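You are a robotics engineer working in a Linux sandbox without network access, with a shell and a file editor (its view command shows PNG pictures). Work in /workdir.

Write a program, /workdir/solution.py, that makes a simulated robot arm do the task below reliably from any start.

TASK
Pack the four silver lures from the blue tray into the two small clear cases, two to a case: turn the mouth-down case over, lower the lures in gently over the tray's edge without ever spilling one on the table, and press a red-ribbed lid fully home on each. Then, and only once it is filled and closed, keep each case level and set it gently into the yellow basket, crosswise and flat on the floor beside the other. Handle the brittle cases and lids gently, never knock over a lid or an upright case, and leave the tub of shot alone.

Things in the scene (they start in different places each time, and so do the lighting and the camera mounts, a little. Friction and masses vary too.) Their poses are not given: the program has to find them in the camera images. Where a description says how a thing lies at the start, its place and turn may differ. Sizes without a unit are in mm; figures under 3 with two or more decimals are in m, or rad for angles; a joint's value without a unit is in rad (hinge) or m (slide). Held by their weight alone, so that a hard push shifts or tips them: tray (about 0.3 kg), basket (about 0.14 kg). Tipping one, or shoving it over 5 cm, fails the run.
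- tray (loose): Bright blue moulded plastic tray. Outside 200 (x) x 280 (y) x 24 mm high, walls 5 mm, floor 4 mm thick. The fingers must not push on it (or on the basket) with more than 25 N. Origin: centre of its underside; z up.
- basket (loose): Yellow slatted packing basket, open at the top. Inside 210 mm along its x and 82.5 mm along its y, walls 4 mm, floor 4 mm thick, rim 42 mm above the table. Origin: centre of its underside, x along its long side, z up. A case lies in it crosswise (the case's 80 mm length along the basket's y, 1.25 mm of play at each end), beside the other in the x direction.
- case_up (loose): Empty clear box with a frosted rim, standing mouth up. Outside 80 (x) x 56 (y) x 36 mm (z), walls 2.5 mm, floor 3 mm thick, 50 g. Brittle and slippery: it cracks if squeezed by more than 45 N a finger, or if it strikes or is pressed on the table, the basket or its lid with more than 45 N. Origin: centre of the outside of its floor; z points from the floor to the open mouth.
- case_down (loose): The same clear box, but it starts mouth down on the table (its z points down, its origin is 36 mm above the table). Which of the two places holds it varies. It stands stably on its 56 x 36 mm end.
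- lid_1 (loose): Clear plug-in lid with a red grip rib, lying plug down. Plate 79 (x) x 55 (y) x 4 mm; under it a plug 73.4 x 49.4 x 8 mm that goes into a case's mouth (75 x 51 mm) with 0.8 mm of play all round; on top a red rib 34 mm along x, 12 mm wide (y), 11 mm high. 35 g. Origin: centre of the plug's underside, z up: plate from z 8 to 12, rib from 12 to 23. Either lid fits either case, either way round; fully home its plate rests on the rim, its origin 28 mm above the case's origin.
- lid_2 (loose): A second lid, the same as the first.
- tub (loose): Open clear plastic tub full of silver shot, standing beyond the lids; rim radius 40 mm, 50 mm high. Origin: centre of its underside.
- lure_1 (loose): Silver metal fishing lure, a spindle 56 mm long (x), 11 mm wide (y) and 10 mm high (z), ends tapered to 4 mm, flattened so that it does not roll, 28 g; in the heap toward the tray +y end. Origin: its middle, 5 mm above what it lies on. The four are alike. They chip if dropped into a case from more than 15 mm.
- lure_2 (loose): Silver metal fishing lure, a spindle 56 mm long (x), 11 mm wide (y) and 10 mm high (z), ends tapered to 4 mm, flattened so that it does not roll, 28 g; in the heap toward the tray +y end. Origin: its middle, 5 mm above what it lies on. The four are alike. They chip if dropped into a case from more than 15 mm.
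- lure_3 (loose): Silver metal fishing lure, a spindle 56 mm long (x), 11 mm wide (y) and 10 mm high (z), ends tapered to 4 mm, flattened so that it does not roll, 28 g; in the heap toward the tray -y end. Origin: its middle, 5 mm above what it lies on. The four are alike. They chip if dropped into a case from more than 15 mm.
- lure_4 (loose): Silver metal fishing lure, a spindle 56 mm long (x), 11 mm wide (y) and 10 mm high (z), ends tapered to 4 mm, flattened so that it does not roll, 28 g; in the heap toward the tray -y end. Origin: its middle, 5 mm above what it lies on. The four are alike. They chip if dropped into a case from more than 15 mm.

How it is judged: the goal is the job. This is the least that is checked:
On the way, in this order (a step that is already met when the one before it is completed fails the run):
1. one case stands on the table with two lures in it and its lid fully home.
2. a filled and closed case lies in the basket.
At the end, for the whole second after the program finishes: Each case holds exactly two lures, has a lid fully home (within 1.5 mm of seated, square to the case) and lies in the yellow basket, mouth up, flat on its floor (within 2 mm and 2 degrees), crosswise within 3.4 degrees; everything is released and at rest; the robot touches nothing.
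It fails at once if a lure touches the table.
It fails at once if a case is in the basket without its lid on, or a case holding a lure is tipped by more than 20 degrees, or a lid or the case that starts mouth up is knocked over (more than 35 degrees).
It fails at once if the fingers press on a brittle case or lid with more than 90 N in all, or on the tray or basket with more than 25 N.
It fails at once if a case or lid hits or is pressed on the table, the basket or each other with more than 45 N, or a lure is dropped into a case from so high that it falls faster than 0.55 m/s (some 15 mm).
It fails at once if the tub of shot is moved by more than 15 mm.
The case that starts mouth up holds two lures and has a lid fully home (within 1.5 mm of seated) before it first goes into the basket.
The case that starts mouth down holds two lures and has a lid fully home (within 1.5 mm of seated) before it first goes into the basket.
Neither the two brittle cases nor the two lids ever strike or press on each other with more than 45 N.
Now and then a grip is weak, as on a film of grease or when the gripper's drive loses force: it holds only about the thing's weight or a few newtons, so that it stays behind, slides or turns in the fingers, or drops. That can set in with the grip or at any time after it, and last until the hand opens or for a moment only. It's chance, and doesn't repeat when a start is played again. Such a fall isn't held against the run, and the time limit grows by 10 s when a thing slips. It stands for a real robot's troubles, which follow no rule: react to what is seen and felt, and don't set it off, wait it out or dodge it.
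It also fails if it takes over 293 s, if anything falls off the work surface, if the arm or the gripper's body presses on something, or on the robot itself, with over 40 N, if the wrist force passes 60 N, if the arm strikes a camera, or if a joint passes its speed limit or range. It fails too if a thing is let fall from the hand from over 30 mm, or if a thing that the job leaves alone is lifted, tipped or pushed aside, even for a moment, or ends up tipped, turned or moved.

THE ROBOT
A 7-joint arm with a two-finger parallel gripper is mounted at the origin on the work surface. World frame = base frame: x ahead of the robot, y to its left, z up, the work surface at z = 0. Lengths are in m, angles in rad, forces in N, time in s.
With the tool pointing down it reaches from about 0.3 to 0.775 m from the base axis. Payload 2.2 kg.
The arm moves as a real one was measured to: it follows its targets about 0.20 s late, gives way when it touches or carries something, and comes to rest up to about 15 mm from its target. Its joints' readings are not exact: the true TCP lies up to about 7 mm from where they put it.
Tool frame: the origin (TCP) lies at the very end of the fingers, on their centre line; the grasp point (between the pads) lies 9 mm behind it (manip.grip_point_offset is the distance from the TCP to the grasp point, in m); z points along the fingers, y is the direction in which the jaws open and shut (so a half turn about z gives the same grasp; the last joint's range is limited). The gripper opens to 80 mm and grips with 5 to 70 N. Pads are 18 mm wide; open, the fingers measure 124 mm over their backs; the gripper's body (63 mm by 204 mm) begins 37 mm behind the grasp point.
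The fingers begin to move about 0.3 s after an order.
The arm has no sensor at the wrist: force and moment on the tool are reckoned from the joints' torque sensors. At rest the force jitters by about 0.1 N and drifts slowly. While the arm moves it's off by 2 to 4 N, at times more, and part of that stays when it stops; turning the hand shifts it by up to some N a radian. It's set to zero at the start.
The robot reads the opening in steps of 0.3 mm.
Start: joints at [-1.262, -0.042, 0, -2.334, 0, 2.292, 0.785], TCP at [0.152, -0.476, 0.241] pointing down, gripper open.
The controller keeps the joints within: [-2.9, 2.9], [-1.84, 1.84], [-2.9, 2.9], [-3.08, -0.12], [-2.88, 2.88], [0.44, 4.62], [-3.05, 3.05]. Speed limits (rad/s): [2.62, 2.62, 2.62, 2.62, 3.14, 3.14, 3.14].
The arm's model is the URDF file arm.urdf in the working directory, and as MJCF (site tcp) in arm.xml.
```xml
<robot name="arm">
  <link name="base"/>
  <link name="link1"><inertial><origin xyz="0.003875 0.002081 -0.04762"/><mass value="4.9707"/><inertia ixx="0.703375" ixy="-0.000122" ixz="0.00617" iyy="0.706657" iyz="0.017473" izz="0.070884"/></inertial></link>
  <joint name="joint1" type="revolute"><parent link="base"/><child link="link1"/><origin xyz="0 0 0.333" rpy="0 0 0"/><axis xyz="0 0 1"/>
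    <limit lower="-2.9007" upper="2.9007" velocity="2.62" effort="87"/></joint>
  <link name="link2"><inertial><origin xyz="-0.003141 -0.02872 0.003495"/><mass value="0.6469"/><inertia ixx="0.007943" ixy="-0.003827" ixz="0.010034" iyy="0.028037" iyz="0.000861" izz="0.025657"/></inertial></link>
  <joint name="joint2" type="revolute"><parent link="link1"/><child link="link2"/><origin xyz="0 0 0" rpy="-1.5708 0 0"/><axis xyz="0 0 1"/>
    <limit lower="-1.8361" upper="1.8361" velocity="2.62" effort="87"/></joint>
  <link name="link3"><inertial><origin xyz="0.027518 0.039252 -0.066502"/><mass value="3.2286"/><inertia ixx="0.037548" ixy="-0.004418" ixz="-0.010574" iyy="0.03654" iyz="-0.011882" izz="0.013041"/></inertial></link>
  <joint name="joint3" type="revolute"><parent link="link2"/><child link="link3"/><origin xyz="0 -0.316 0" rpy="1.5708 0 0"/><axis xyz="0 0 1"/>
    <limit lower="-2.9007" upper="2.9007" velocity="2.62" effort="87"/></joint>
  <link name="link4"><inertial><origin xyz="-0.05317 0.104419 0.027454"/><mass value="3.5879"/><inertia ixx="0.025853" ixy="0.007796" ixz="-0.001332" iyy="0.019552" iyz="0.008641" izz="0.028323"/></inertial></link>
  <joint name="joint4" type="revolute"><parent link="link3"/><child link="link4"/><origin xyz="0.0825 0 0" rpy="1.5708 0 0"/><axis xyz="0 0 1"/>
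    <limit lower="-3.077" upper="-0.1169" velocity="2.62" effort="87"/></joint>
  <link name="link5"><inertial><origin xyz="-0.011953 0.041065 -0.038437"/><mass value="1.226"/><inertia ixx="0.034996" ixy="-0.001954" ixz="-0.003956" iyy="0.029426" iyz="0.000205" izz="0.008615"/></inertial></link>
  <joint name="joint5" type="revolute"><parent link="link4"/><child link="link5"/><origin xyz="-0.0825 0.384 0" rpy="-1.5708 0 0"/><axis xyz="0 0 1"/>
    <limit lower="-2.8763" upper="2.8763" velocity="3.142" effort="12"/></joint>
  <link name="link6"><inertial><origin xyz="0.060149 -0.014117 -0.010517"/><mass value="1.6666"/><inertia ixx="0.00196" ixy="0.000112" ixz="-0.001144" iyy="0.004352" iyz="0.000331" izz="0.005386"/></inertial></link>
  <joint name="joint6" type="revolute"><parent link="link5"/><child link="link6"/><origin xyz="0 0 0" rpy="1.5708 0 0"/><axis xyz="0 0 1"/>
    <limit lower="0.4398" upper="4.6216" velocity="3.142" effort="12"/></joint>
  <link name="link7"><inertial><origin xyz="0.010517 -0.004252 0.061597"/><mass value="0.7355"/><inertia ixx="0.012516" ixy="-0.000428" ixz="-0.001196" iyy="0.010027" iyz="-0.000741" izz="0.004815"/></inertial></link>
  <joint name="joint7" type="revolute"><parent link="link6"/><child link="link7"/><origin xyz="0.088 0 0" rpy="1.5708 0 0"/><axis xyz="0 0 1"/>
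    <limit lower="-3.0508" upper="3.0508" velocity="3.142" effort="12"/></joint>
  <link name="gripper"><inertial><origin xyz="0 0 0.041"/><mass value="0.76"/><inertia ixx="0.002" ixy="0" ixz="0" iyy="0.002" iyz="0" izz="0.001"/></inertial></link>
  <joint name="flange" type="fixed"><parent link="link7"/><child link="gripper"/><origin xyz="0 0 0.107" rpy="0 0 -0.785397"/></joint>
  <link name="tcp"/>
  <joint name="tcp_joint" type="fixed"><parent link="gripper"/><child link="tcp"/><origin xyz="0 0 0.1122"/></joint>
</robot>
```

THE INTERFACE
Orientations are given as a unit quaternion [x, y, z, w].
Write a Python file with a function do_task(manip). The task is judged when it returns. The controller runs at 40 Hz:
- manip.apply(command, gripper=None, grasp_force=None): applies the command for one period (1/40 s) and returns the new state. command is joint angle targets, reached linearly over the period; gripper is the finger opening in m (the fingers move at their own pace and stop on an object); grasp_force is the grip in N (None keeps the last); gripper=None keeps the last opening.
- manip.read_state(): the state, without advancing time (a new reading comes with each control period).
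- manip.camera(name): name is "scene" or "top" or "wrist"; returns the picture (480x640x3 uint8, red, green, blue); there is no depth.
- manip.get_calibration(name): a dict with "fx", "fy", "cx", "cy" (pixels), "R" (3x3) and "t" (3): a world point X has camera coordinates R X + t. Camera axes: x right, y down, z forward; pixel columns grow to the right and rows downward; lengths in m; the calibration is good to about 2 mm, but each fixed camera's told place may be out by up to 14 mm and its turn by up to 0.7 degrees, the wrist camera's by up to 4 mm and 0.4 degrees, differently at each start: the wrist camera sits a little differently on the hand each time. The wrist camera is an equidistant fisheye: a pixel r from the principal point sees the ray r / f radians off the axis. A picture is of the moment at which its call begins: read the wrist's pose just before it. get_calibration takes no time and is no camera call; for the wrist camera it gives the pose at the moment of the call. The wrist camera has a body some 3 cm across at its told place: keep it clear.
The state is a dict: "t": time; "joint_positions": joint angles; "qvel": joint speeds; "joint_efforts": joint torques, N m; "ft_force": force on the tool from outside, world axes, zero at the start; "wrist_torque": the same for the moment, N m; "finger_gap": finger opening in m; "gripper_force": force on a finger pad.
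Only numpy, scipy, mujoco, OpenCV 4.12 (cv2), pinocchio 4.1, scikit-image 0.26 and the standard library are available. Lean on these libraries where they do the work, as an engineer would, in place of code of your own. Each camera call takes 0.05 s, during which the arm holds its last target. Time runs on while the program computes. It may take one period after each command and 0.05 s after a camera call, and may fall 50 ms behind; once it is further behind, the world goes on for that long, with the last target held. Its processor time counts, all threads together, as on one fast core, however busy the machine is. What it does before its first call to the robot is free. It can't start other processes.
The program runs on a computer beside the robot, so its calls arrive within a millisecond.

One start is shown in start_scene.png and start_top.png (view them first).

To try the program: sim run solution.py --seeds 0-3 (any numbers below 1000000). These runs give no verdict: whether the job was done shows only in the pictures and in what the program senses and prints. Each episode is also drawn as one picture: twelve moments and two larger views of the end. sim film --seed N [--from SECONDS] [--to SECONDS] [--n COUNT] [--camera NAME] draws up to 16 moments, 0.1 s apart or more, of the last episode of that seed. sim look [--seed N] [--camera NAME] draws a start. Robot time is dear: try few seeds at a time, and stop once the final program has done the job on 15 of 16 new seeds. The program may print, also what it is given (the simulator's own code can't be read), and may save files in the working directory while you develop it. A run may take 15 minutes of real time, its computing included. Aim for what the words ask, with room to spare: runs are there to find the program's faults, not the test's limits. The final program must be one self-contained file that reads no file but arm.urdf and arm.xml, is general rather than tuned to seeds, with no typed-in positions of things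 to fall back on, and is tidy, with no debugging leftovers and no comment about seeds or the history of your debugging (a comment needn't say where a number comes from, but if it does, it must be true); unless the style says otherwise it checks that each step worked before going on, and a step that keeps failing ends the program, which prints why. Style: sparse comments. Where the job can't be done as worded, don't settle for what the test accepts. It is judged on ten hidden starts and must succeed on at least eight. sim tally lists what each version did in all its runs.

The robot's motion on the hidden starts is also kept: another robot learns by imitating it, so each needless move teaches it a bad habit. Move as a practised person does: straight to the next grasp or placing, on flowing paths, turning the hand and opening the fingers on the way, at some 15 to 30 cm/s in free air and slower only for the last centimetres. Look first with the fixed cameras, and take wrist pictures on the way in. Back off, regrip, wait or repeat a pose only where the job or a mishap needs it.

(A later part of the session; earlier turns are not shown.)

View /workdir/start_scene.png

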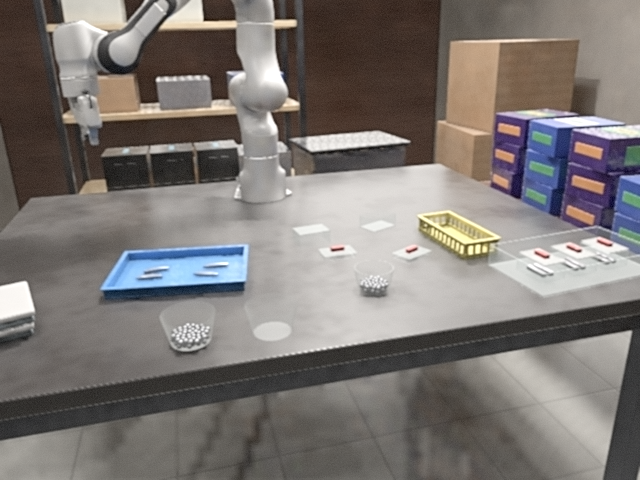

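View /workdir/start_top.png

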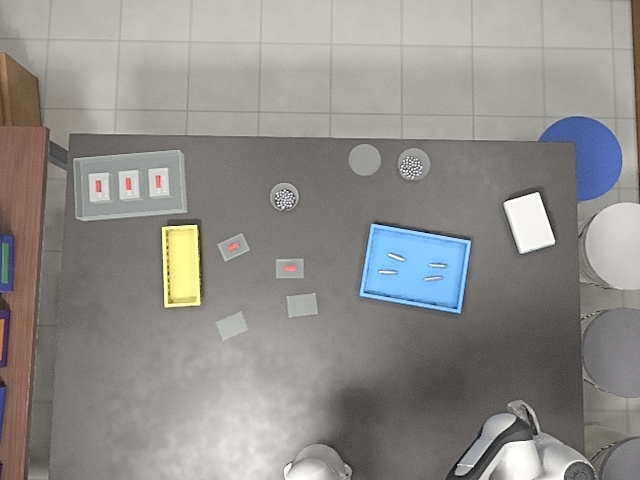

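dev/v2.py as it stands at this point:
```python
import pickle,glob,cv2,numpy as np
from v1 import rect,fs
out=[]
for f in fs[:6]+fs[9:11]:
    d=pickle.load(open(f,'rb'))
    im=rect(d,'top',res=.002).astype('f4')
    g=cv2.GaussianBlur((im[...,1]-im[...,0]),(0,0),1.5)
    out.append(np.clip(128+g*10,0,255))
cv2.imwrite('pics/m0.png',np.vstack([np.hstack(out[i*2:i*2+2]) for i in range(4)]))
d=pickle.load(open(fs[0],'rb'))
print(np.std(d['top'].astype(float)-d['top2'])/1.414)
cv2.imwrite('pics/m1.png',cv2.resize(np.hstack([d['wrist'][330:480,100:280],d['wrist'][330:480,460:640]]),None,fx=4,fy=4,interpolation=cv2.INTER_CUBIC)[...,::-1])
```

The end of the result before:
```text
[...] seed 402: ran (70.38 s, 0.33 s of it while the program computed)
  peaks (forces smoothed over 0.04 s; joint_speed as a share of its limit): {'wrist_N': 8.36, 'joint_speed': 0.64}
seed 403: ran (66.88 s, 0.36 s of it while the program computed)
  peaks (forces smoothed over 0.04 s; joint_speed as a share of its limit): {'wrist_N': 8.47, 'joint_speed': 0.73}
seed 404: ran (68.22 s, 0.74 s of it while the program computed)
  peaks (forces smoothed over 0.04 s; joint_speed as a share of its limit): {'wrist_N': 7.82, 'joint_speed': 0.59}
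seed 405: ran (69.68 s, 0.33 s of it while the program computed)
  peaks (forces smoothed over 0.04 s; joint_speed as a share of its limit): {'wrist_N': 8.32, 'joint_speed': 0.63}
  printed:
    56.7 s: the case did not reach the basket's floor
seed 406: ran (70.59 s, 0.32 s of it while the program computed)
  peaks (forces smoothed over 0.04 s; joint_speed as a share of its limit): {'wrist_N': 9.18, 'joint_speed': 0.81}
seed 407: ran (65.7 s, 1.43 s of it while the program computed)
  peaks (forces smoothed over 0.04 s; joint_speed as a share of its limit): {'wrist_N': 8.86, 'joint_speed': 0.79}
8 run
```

```bash
cd /workdir; cat > dev/ends.py <<'E'
import sys,re,cv2,numpy as np
fs=re.findall(r'picture: (\S+png)',open(sys.argv[1]).read()); ims=[]
for f in fs:
    im=cv2.imread(f); w=cv2.resize(im[835:1005,150:470],None,fx=2,fy=2,interpolation=cv2.INTER_CUBIC); t=cv2.resize(im[780:1060,660:1120],(320,195))
    t=np.vstack([t,np.zeros((145,320,3),'u1')]); cv2.putText(t,f.split('_')[-1][:-4],(10,240),0,1,(0,255,0)); ims.append(np.hstack([w,t]))
while len(ims)%2: ims.append(ims[0]*0)
cv2.imwrite('pics/m0.png',np.vstack([np.hstack(ims[i:i+2]) for i in range(0,len(ims),2)]))
E
python3 dev/ends.py dev/f1.txt; sim tally | tail -1
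```

View /workdir/pics/m0.png

```text
version 23, solution.py as it stands: 8 runs, on seeds 400-407; peak wrist force 9 N, highest fall 3 mm, largest shift of a thing to be left alone 0 mm
```

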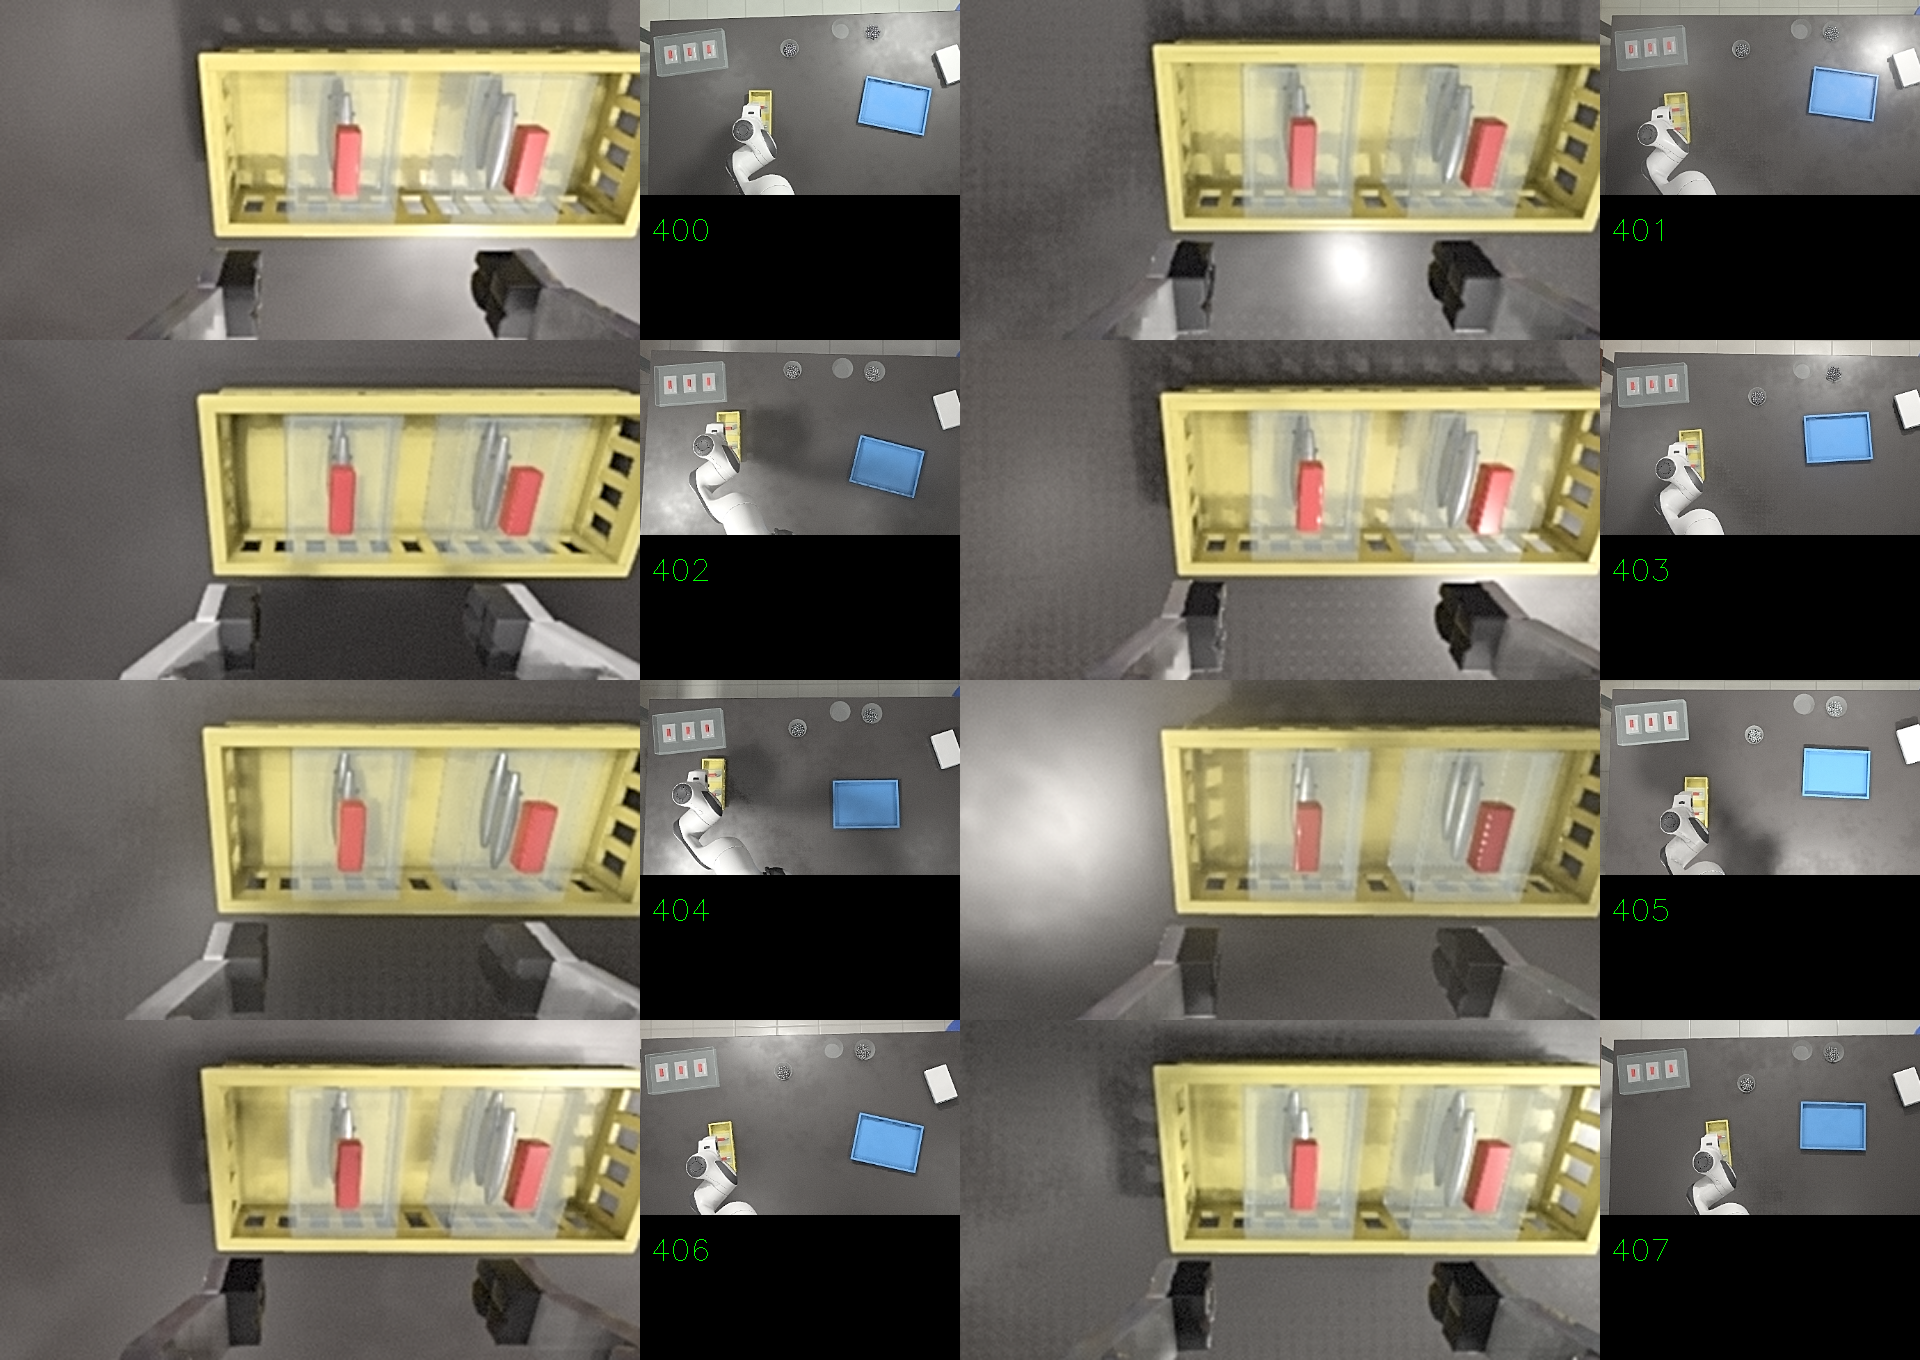

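```bash
cd /workdir; grep -n '#\|"""' solution.py | cut -c1-150; python3 - <<'E'
import ast,re,collections
s=open('solution.py').read(); w=collections.Counter(re.findall(r'\w+',s))
for n in ast.walk(ast.parse(s)):
    if isinstance(n,(ast.FunctionDef,ast.ClassDef)) and w[n.name]<2: print('unused def',n.name)
    if isinstance(n,ast.FunctionDef):
        st={x.id for x in ast.walk(n) if isinstance(x,ast.Name) and isinstance(x.ctx,ast.Store)}|{a.arg for a in n.args.args}; ld={x.id for x in ast.walk(n) if isinstance(x,ast.Name) and isinstance(x.ctx,ast.Load)}
        u=st-ld-{'_','self'}
        if u: print('unused in',n.name,u)
E
grep -n "print\|open(\|seed" solution.py; wc -l solution.py
```

```bash
cd /workdir; sim run solution.py --seeds 408-415 > dev/f2.txt; cut -c1-150 dev/f2.txt | grep -v drawn | head -70; python3 dev/ends.py dev/f2.txt; sim tally | tail -1
```

View /workdir/pics/m0.png

```text
1:"""Packs four lures into two clear cases, closes them and sets them in the basket."""
18:    """A step went wrong and may be tried again."""
22:    """The job cannot go on."""
61:    """(x, y, z, yaw, lean): the camera faces `yaw`; a positive lean tips the wrist to its side."""
70:# ------------------------------------------------------------------ arm
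74:    """One smooth displacement of (x, y, z, yaw, lean). Overlapping strokes add up to a path."""
100:    """Follows the strokes, making up for the lag, sag and dry friction of the soft joints."""
173:        """The least time in which the joints could make this move, and where they would end."""
203:        """Drops the rest of the path, braking over `coast` seconds."""
215:        """Postpones the path by the time lost to a long computation."""
260:# ------------------------------------------------------------------ edge models
266:    """Sample points of one edge (mm). `faces` point into the faces that brighten `channel`."""
303:# Outlines as they appear in the pictures. A case's origin is the middle of its box.
314:# How far a fit may stray from its guess: x, y, z and the turns about them.
322:    """The first `count` poses that differ clearly from each other."""
332:    """One picture with the camera's pose; finds things by fitting their edges."""
389:        """The model's visible points, their pixels and their normals toward the bright side."""
406:        """Brightness step across each edge point, at offsets of -reach..reach pixels."""
418:        """Returns the fitted pose and the share of the visible outline that lies on edges."""
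448:        """How well a clear thing's silhouette matches the greenish patch in the picture, -1 to 1."""
464:        """Slides each pose sideways by up to `radius`; returns them with scores, best first."""
498:        """The best fit near `poses`. A wide search may take one edge for another, so it gets several tries."""
514:        """The picture redrawn on the horizontal plane at height z, with each cell's position."""
521:# ------------------------------------------------------------------ things on the table
562:    """Each blob's x, y, heading of its long axis, length and width."""
597:    for ratio in (0.7, 0.5, 0.35, 0.2):  # the lower ones part a lure from a glint on the tray
605:    """Lure-sized streaks that stand out from whatever lies around them, clearest first."""
632:    """Finds everything in the top camera's picture."""
683:    """Searches widely for a thing that has moved, preferring fits in which it rests on the table."""
703:    """Positive if the case's mouth is where `pose` has it, negative if opposite, zero if it doesn't show.
704:    A line of sight through a wall and the floor is greener than one through a wall and the mouth."""
719:    """The case whose floor shows higher from the side; the lids' ribs line the two cameras up."""
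737:# ------------------------------------------------------------------ wrist camera
740:    """Where the finger pads appear in the tool frame. Of the fits, the right one has the darkest pads."""
758:    """The wrist camera. Its mount is measured on the finger pads. The joints' zero errors, the mount's
759:    turn and the shutter's delay are estimated from how things that stand still on the table appear."""
790:        """One Kalman update from a thing that stands level at `height`; returns its pose."""
819:# ------------------------------------------------------------------ the job
822:    """Points on the underside of the fingers, the gripper's body and the camera (tool frame)."""
831:    """How far places lie outside the ring in which the hand leans freely."""
856:    # ---- moving
859:        """Of the two hand yaws along `yaw`, the one that suits the last joint and the rest of the job."""
865:        """A function giving the height of whatever lies under or near each point."""
879:        """Places around `near`, in easy reach, where a case or a lid can be put down and gripped."""
902:        """Plans an arc to `goal` over whatever is in the way; returns its sideways stroke."""
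925:        """When to take the picture at the end of a move: nearly at rest unless the shutter is known to be fast."""
931:        """Travels to `height` above `goal`, opening on the way, and takes a picture on arriving."""
943:        """Carries the held thing toward `goal()`, replanning if it shifts in the fingers.
944:        Returns a picture taken `lead` seconds before it gets there."""
966:        """Sinks to `goal`, lining up with it well before the end."""
979:        """Follows the path until `time`; returns False if the hand is held up on the way."""
989:        """Sinks to height `gate` above `goal` and, once lined up, gently on until it is blocked.
990:        On a long way down it speeds up once the held thing is safely through the opening."""
1009:        """How far the held thing stands above `target` at worst."""
1015:        """`goal`, moved a little to and fro once the first aim has jammed twice."""
1019:        """Stops pressing down."""
1023:    # ---- gripping
1059:        """Sets the held thing down, a lure in the tray and anything else on the table, to grip it afresh."""
1083:        """The hand goal that puts the held thing at `target`, either way round."""
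1090:        """The hand goal square to the thing's top, with the fingertips at `height` in its frame."""
1094:    # ---- looking
1097:        """Updates a thing's pose from the picture; says whether it was seen."""
1120:        """Takes a picture in passing and updates all that is well in view."""
1143:        """Measures how the held thing sits in the fingers; says whether it has moved in them."""
1171:            # A case's slide and its turn can look alike; the slide is the likelier.
1180:            # Against the light an empty case all but vanishes: only a clear sight of it elsewhere counts.
1202:        """Looks for a case, a lid or the basket that is no longer where it was put."""
1217:        """A case that has tumbled flat is looked at, from both ends if glare hides which way up it is.
1218:        Any other is taken to have turned the least."""
1230:        """After a fall: if the lid is no longer home, it counts as a loose lid again."""
1241:        """A lure that fell into a case stays there; any other is found to be picked up again."""
1266:    # ---- turning the case over
1269:        """Chooses the grasp for a quarter turn and the nearest clear place to end it.
1270:        Returns the hand's pose relative to the case and the case's pose after the turn, if there is room."""
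1281:            """Hand goal relative to the point of the table under the case's middle."""
1358:        """Takes an open case from above and sets it flat where there is most room."""
1371:        """`target`, or another face to set the case on if it has turned too far in the fingers."""
1384:    # ---- lures
1393:            # The fingers flare, so they fit only 23 mm into the mouth. The second lure rests on the first.
1405:                case.invert()  # the fingers came down on its floor
1434:    # ---- lids
1445:            if abs(lid.clearance) < 0.002:  # aim with the table's height as it appears at the lid
1468:    # ---- basket
1499:        # The basket's rim hides the case now. If it has slid down, it meets the floor early.
1509:        """Rises clear of the basket and checks that both cases lie in it as they should."""
1518:    # ---- sequence
1521:        """Does the next thing that the job needs; returns True when there is nothing left."""
1544:            # The farther case first, so that no lure is carried over a full one.
unused def do_task
unused def __matmul__
883:        footprint = np.array(list(product(np.linspace(-0.05, 0.05, 7), np.linspace(-0.048, 0.048, 6), [0])))
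884:        return spots[self.heights(thing)(spots[:, None] + footprint @ turn(yaw).T).max(axis=1) == 0]
1569:                print(f"{self.arm.now:.1f} s: {mishap}")
1581:        print(f"Stopped: {failure}")
1581 solution.py
```

```text
seed 408: ran (65.5 s, 0.42 s of it while the program computed)
  peaks (forces smoothed over 0.04 s; joint_speed as a share of its limit): {'wrist_N': 7.72, 'joint_speed': 0.58}
seed 409: ran (72.77 s, 0.99 s of it while the program computed)
  peaks (forces smoothed over 0.04 s; joint_speed as a share of its limit): {'wrist_N': 8.77, 'joint_speed': 0.72}
  printed:
    55.8 s: the case slipped out of the fingers
seed 410: ran (68.27 s, 0.37 s of it while the program computed)
  peaks (forces smoothed over 0.04 s; joint_speed as a share of its limit): {'wrist_N': 8.46, 'joint_speed': 0.76}
seed 411: ran (70.47 s, 0.42 s of it while the program computed)
  peaks (forces smoothed over 0.04 s; joint_speed as a share of its limit): {'wrist_N': 9.75, 'joint_speed': 0.75}
seed 412: ran (65.7 s, 0.15 s of it while the program computed)
  peaks (forces smoothed over 0.04 s; joint_speed as a share of its limit): {'wrist_N': 7.86, 'joint_speed': 0.66}
seed 413: ran (66.14 s, 0.44 s of it while the program computed)
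  peaks (forces smoothed over 0.04 s; joint_speed as a share of its limit): {'wrist_N': 8.56, 'joint_speed': 0.64}
seed 414: ran (79.9 s, 0.12 s of it while the program computed)
  peaks (forces smoothed over 0.04 s; joint_speed as a share of its limit): {'wrist_N': 8.45, 'joint_speed': 0.67}
seed 415: ran (68.98 s, 0.26 s of it while the program computed)
  peaks (forces smoothed over 0.04 s; joint_speed as a share of its limit): {'wrist_N': 8.7, 'joint_speed': 0.61}
8 run
version 23, solution.py as it stands: 16 runs, on seeds 400-415; peak wrist force 10 N, highest fall 3 mm, largest shift of a thing to be left alone 0 mm
```

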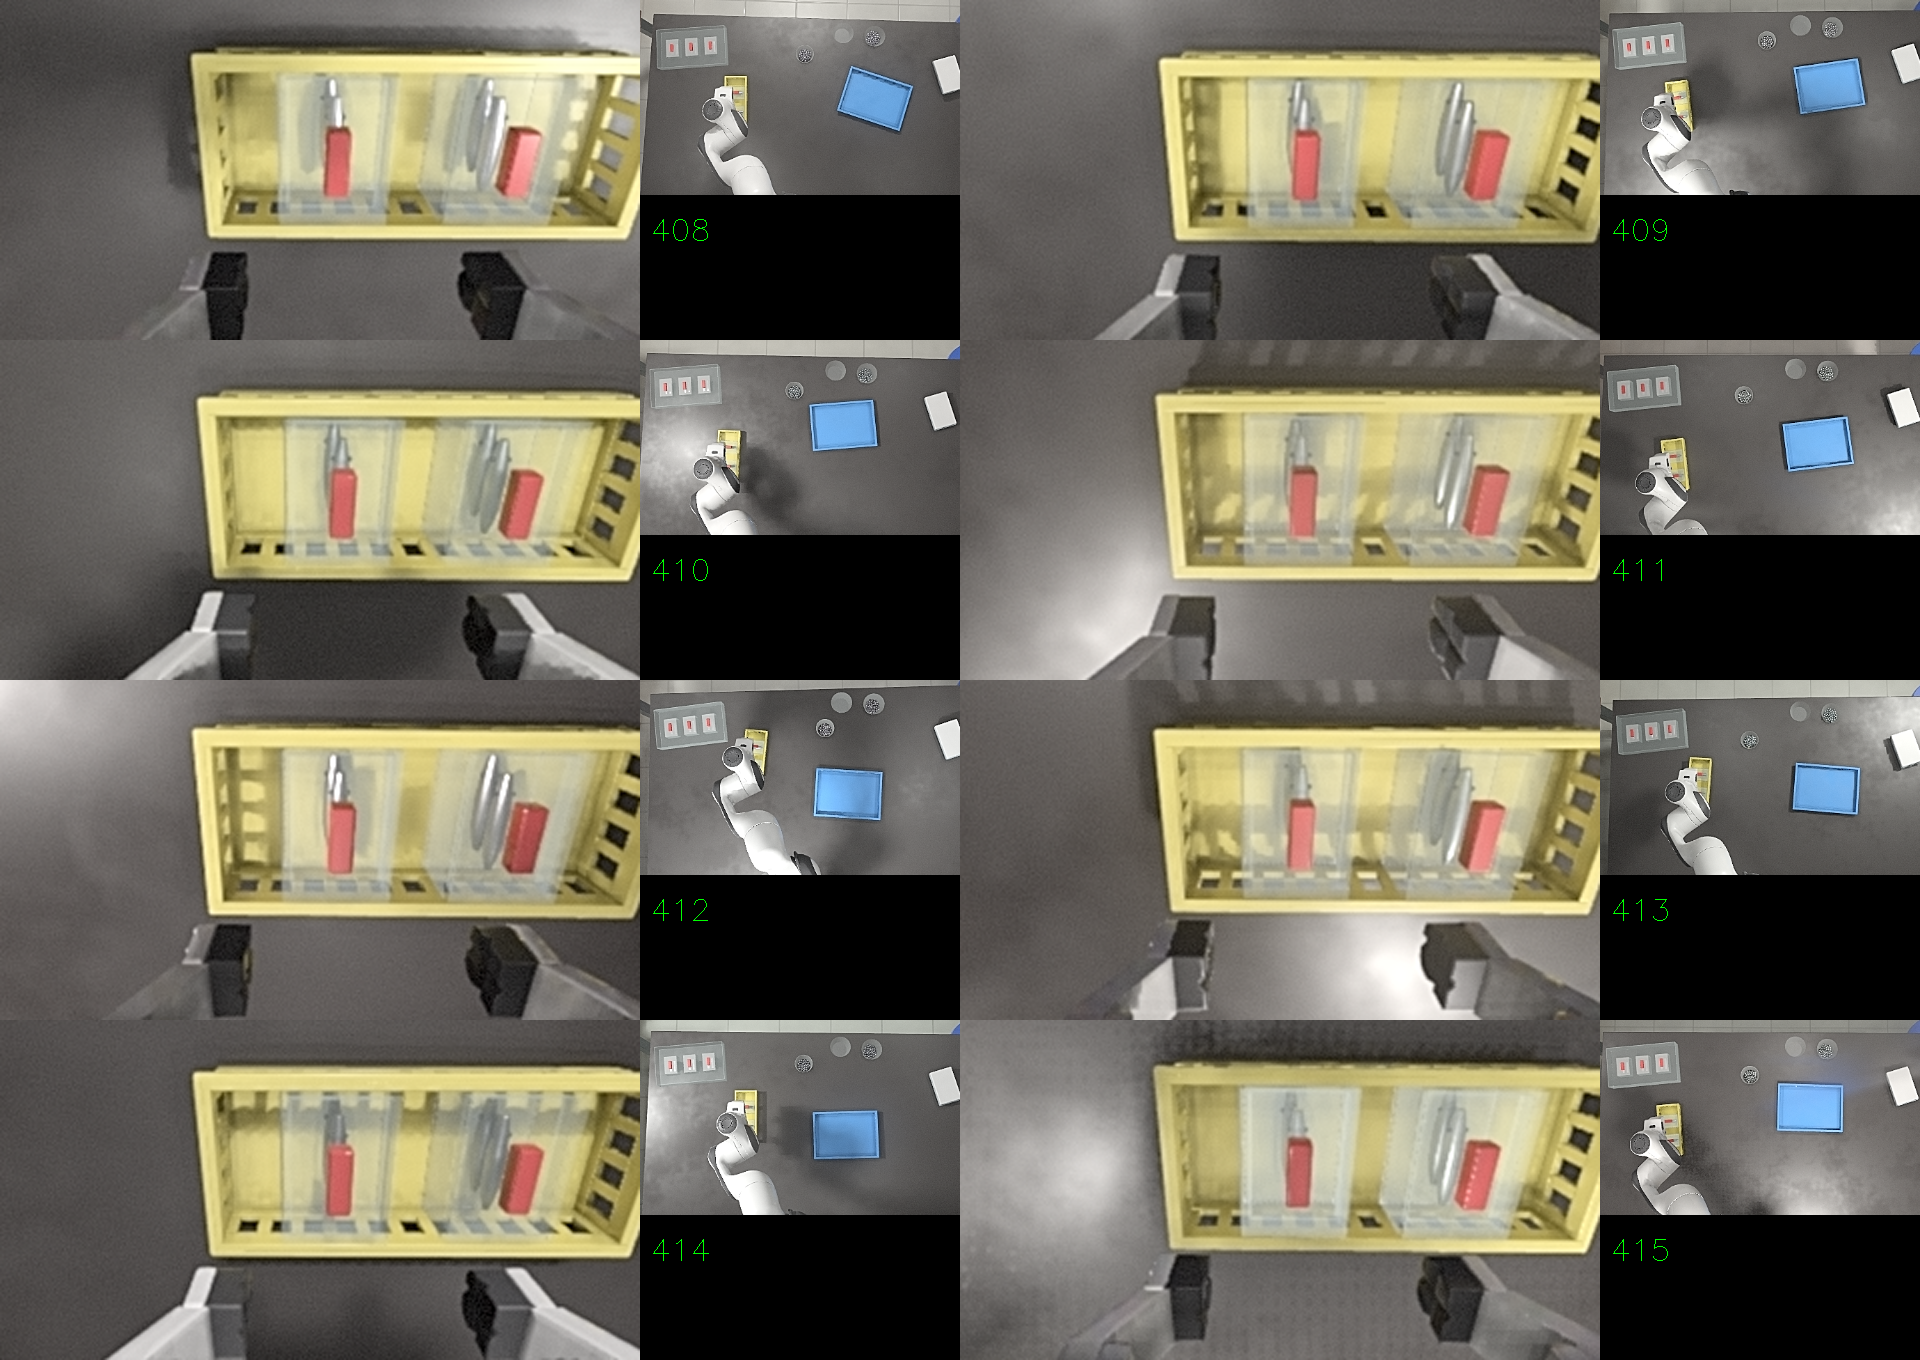

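```bash
cd /workdir && sim tally | tail -40; wc -l solution.py; python3 -m py_compile solution.py && echo compiles
```

```text
versions 1-11: 37 runs
version 12, dev/run.py: 3 runs, on seeds 20,22-23; peak wrist force 9 N, highest fall 3 mm, largest shift of a thing to be left alone 0 mm
version 13, dev/run.py: 6 runs, on seeds 24-28; peak wrist force 10 N, highest fall 3 mm, largest shift of a thing to be left alone 0 mm
version 14, dev/run.py: 5 runs, on seeds 26,28-30,109; peak wrist force 9 N, highest fall 2 mm, largest shift of a thing to be left alone 0 mm
version 15, dev/inj2.py: 1 runs, on seeds 30; peak wrist force 7 N, highest fall 10 mm, largest shift of a thing to be left alone 0 mm
version 16, dev/grab2.py: 32 runs, on seeds 100-129,301,305; peak wrist force 0 N, highest fall 0 mm, largest shift of a thing to be left alone 0 mm
version 17, solution.py: 4 runs, on seeds 200-203; peak wrist force 59 N, highest fall 4 mm, largest shift of a thing to be left alone 176 mm
version 18, dev/run5.py: 1 runs, on seeds 200; peak wrist force 3 N, highest fall 0 mm, largest shift of a thing to be left alone 0 mm
version 19, dev/run5.py: 1 runs, on seeds 203; peak wrist force 6 N, highest fall 8 mm, largest shift of a thing to be left alone 0 mm
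version 20, dev/run.py: 18 runs, on seeds 200,203-206,301,305-313; peak wrist force 15 N, highest fall 8 mm, largest shift of a thing to be left alone 0 mm
version 21, solution.py: 6 runs, on seeds 300-305; peak wrist force 15 N, highest fall 8 mm, largest shift of a thing to be left alone 0 mm
version 22, dev/run5.py: 1 runs, on seeds 301; peak wrist force 4 N, highest fall 0 mm, largest shift of a thing to be left alone 0 mm
version 23, solution.py as it stands: 16 runs, on seeds 400-415; peak wrist force 10 N, highest fall 3 mm, largest shift of a thing to be left alone 0 mm
1581 solution.py
compiles
```

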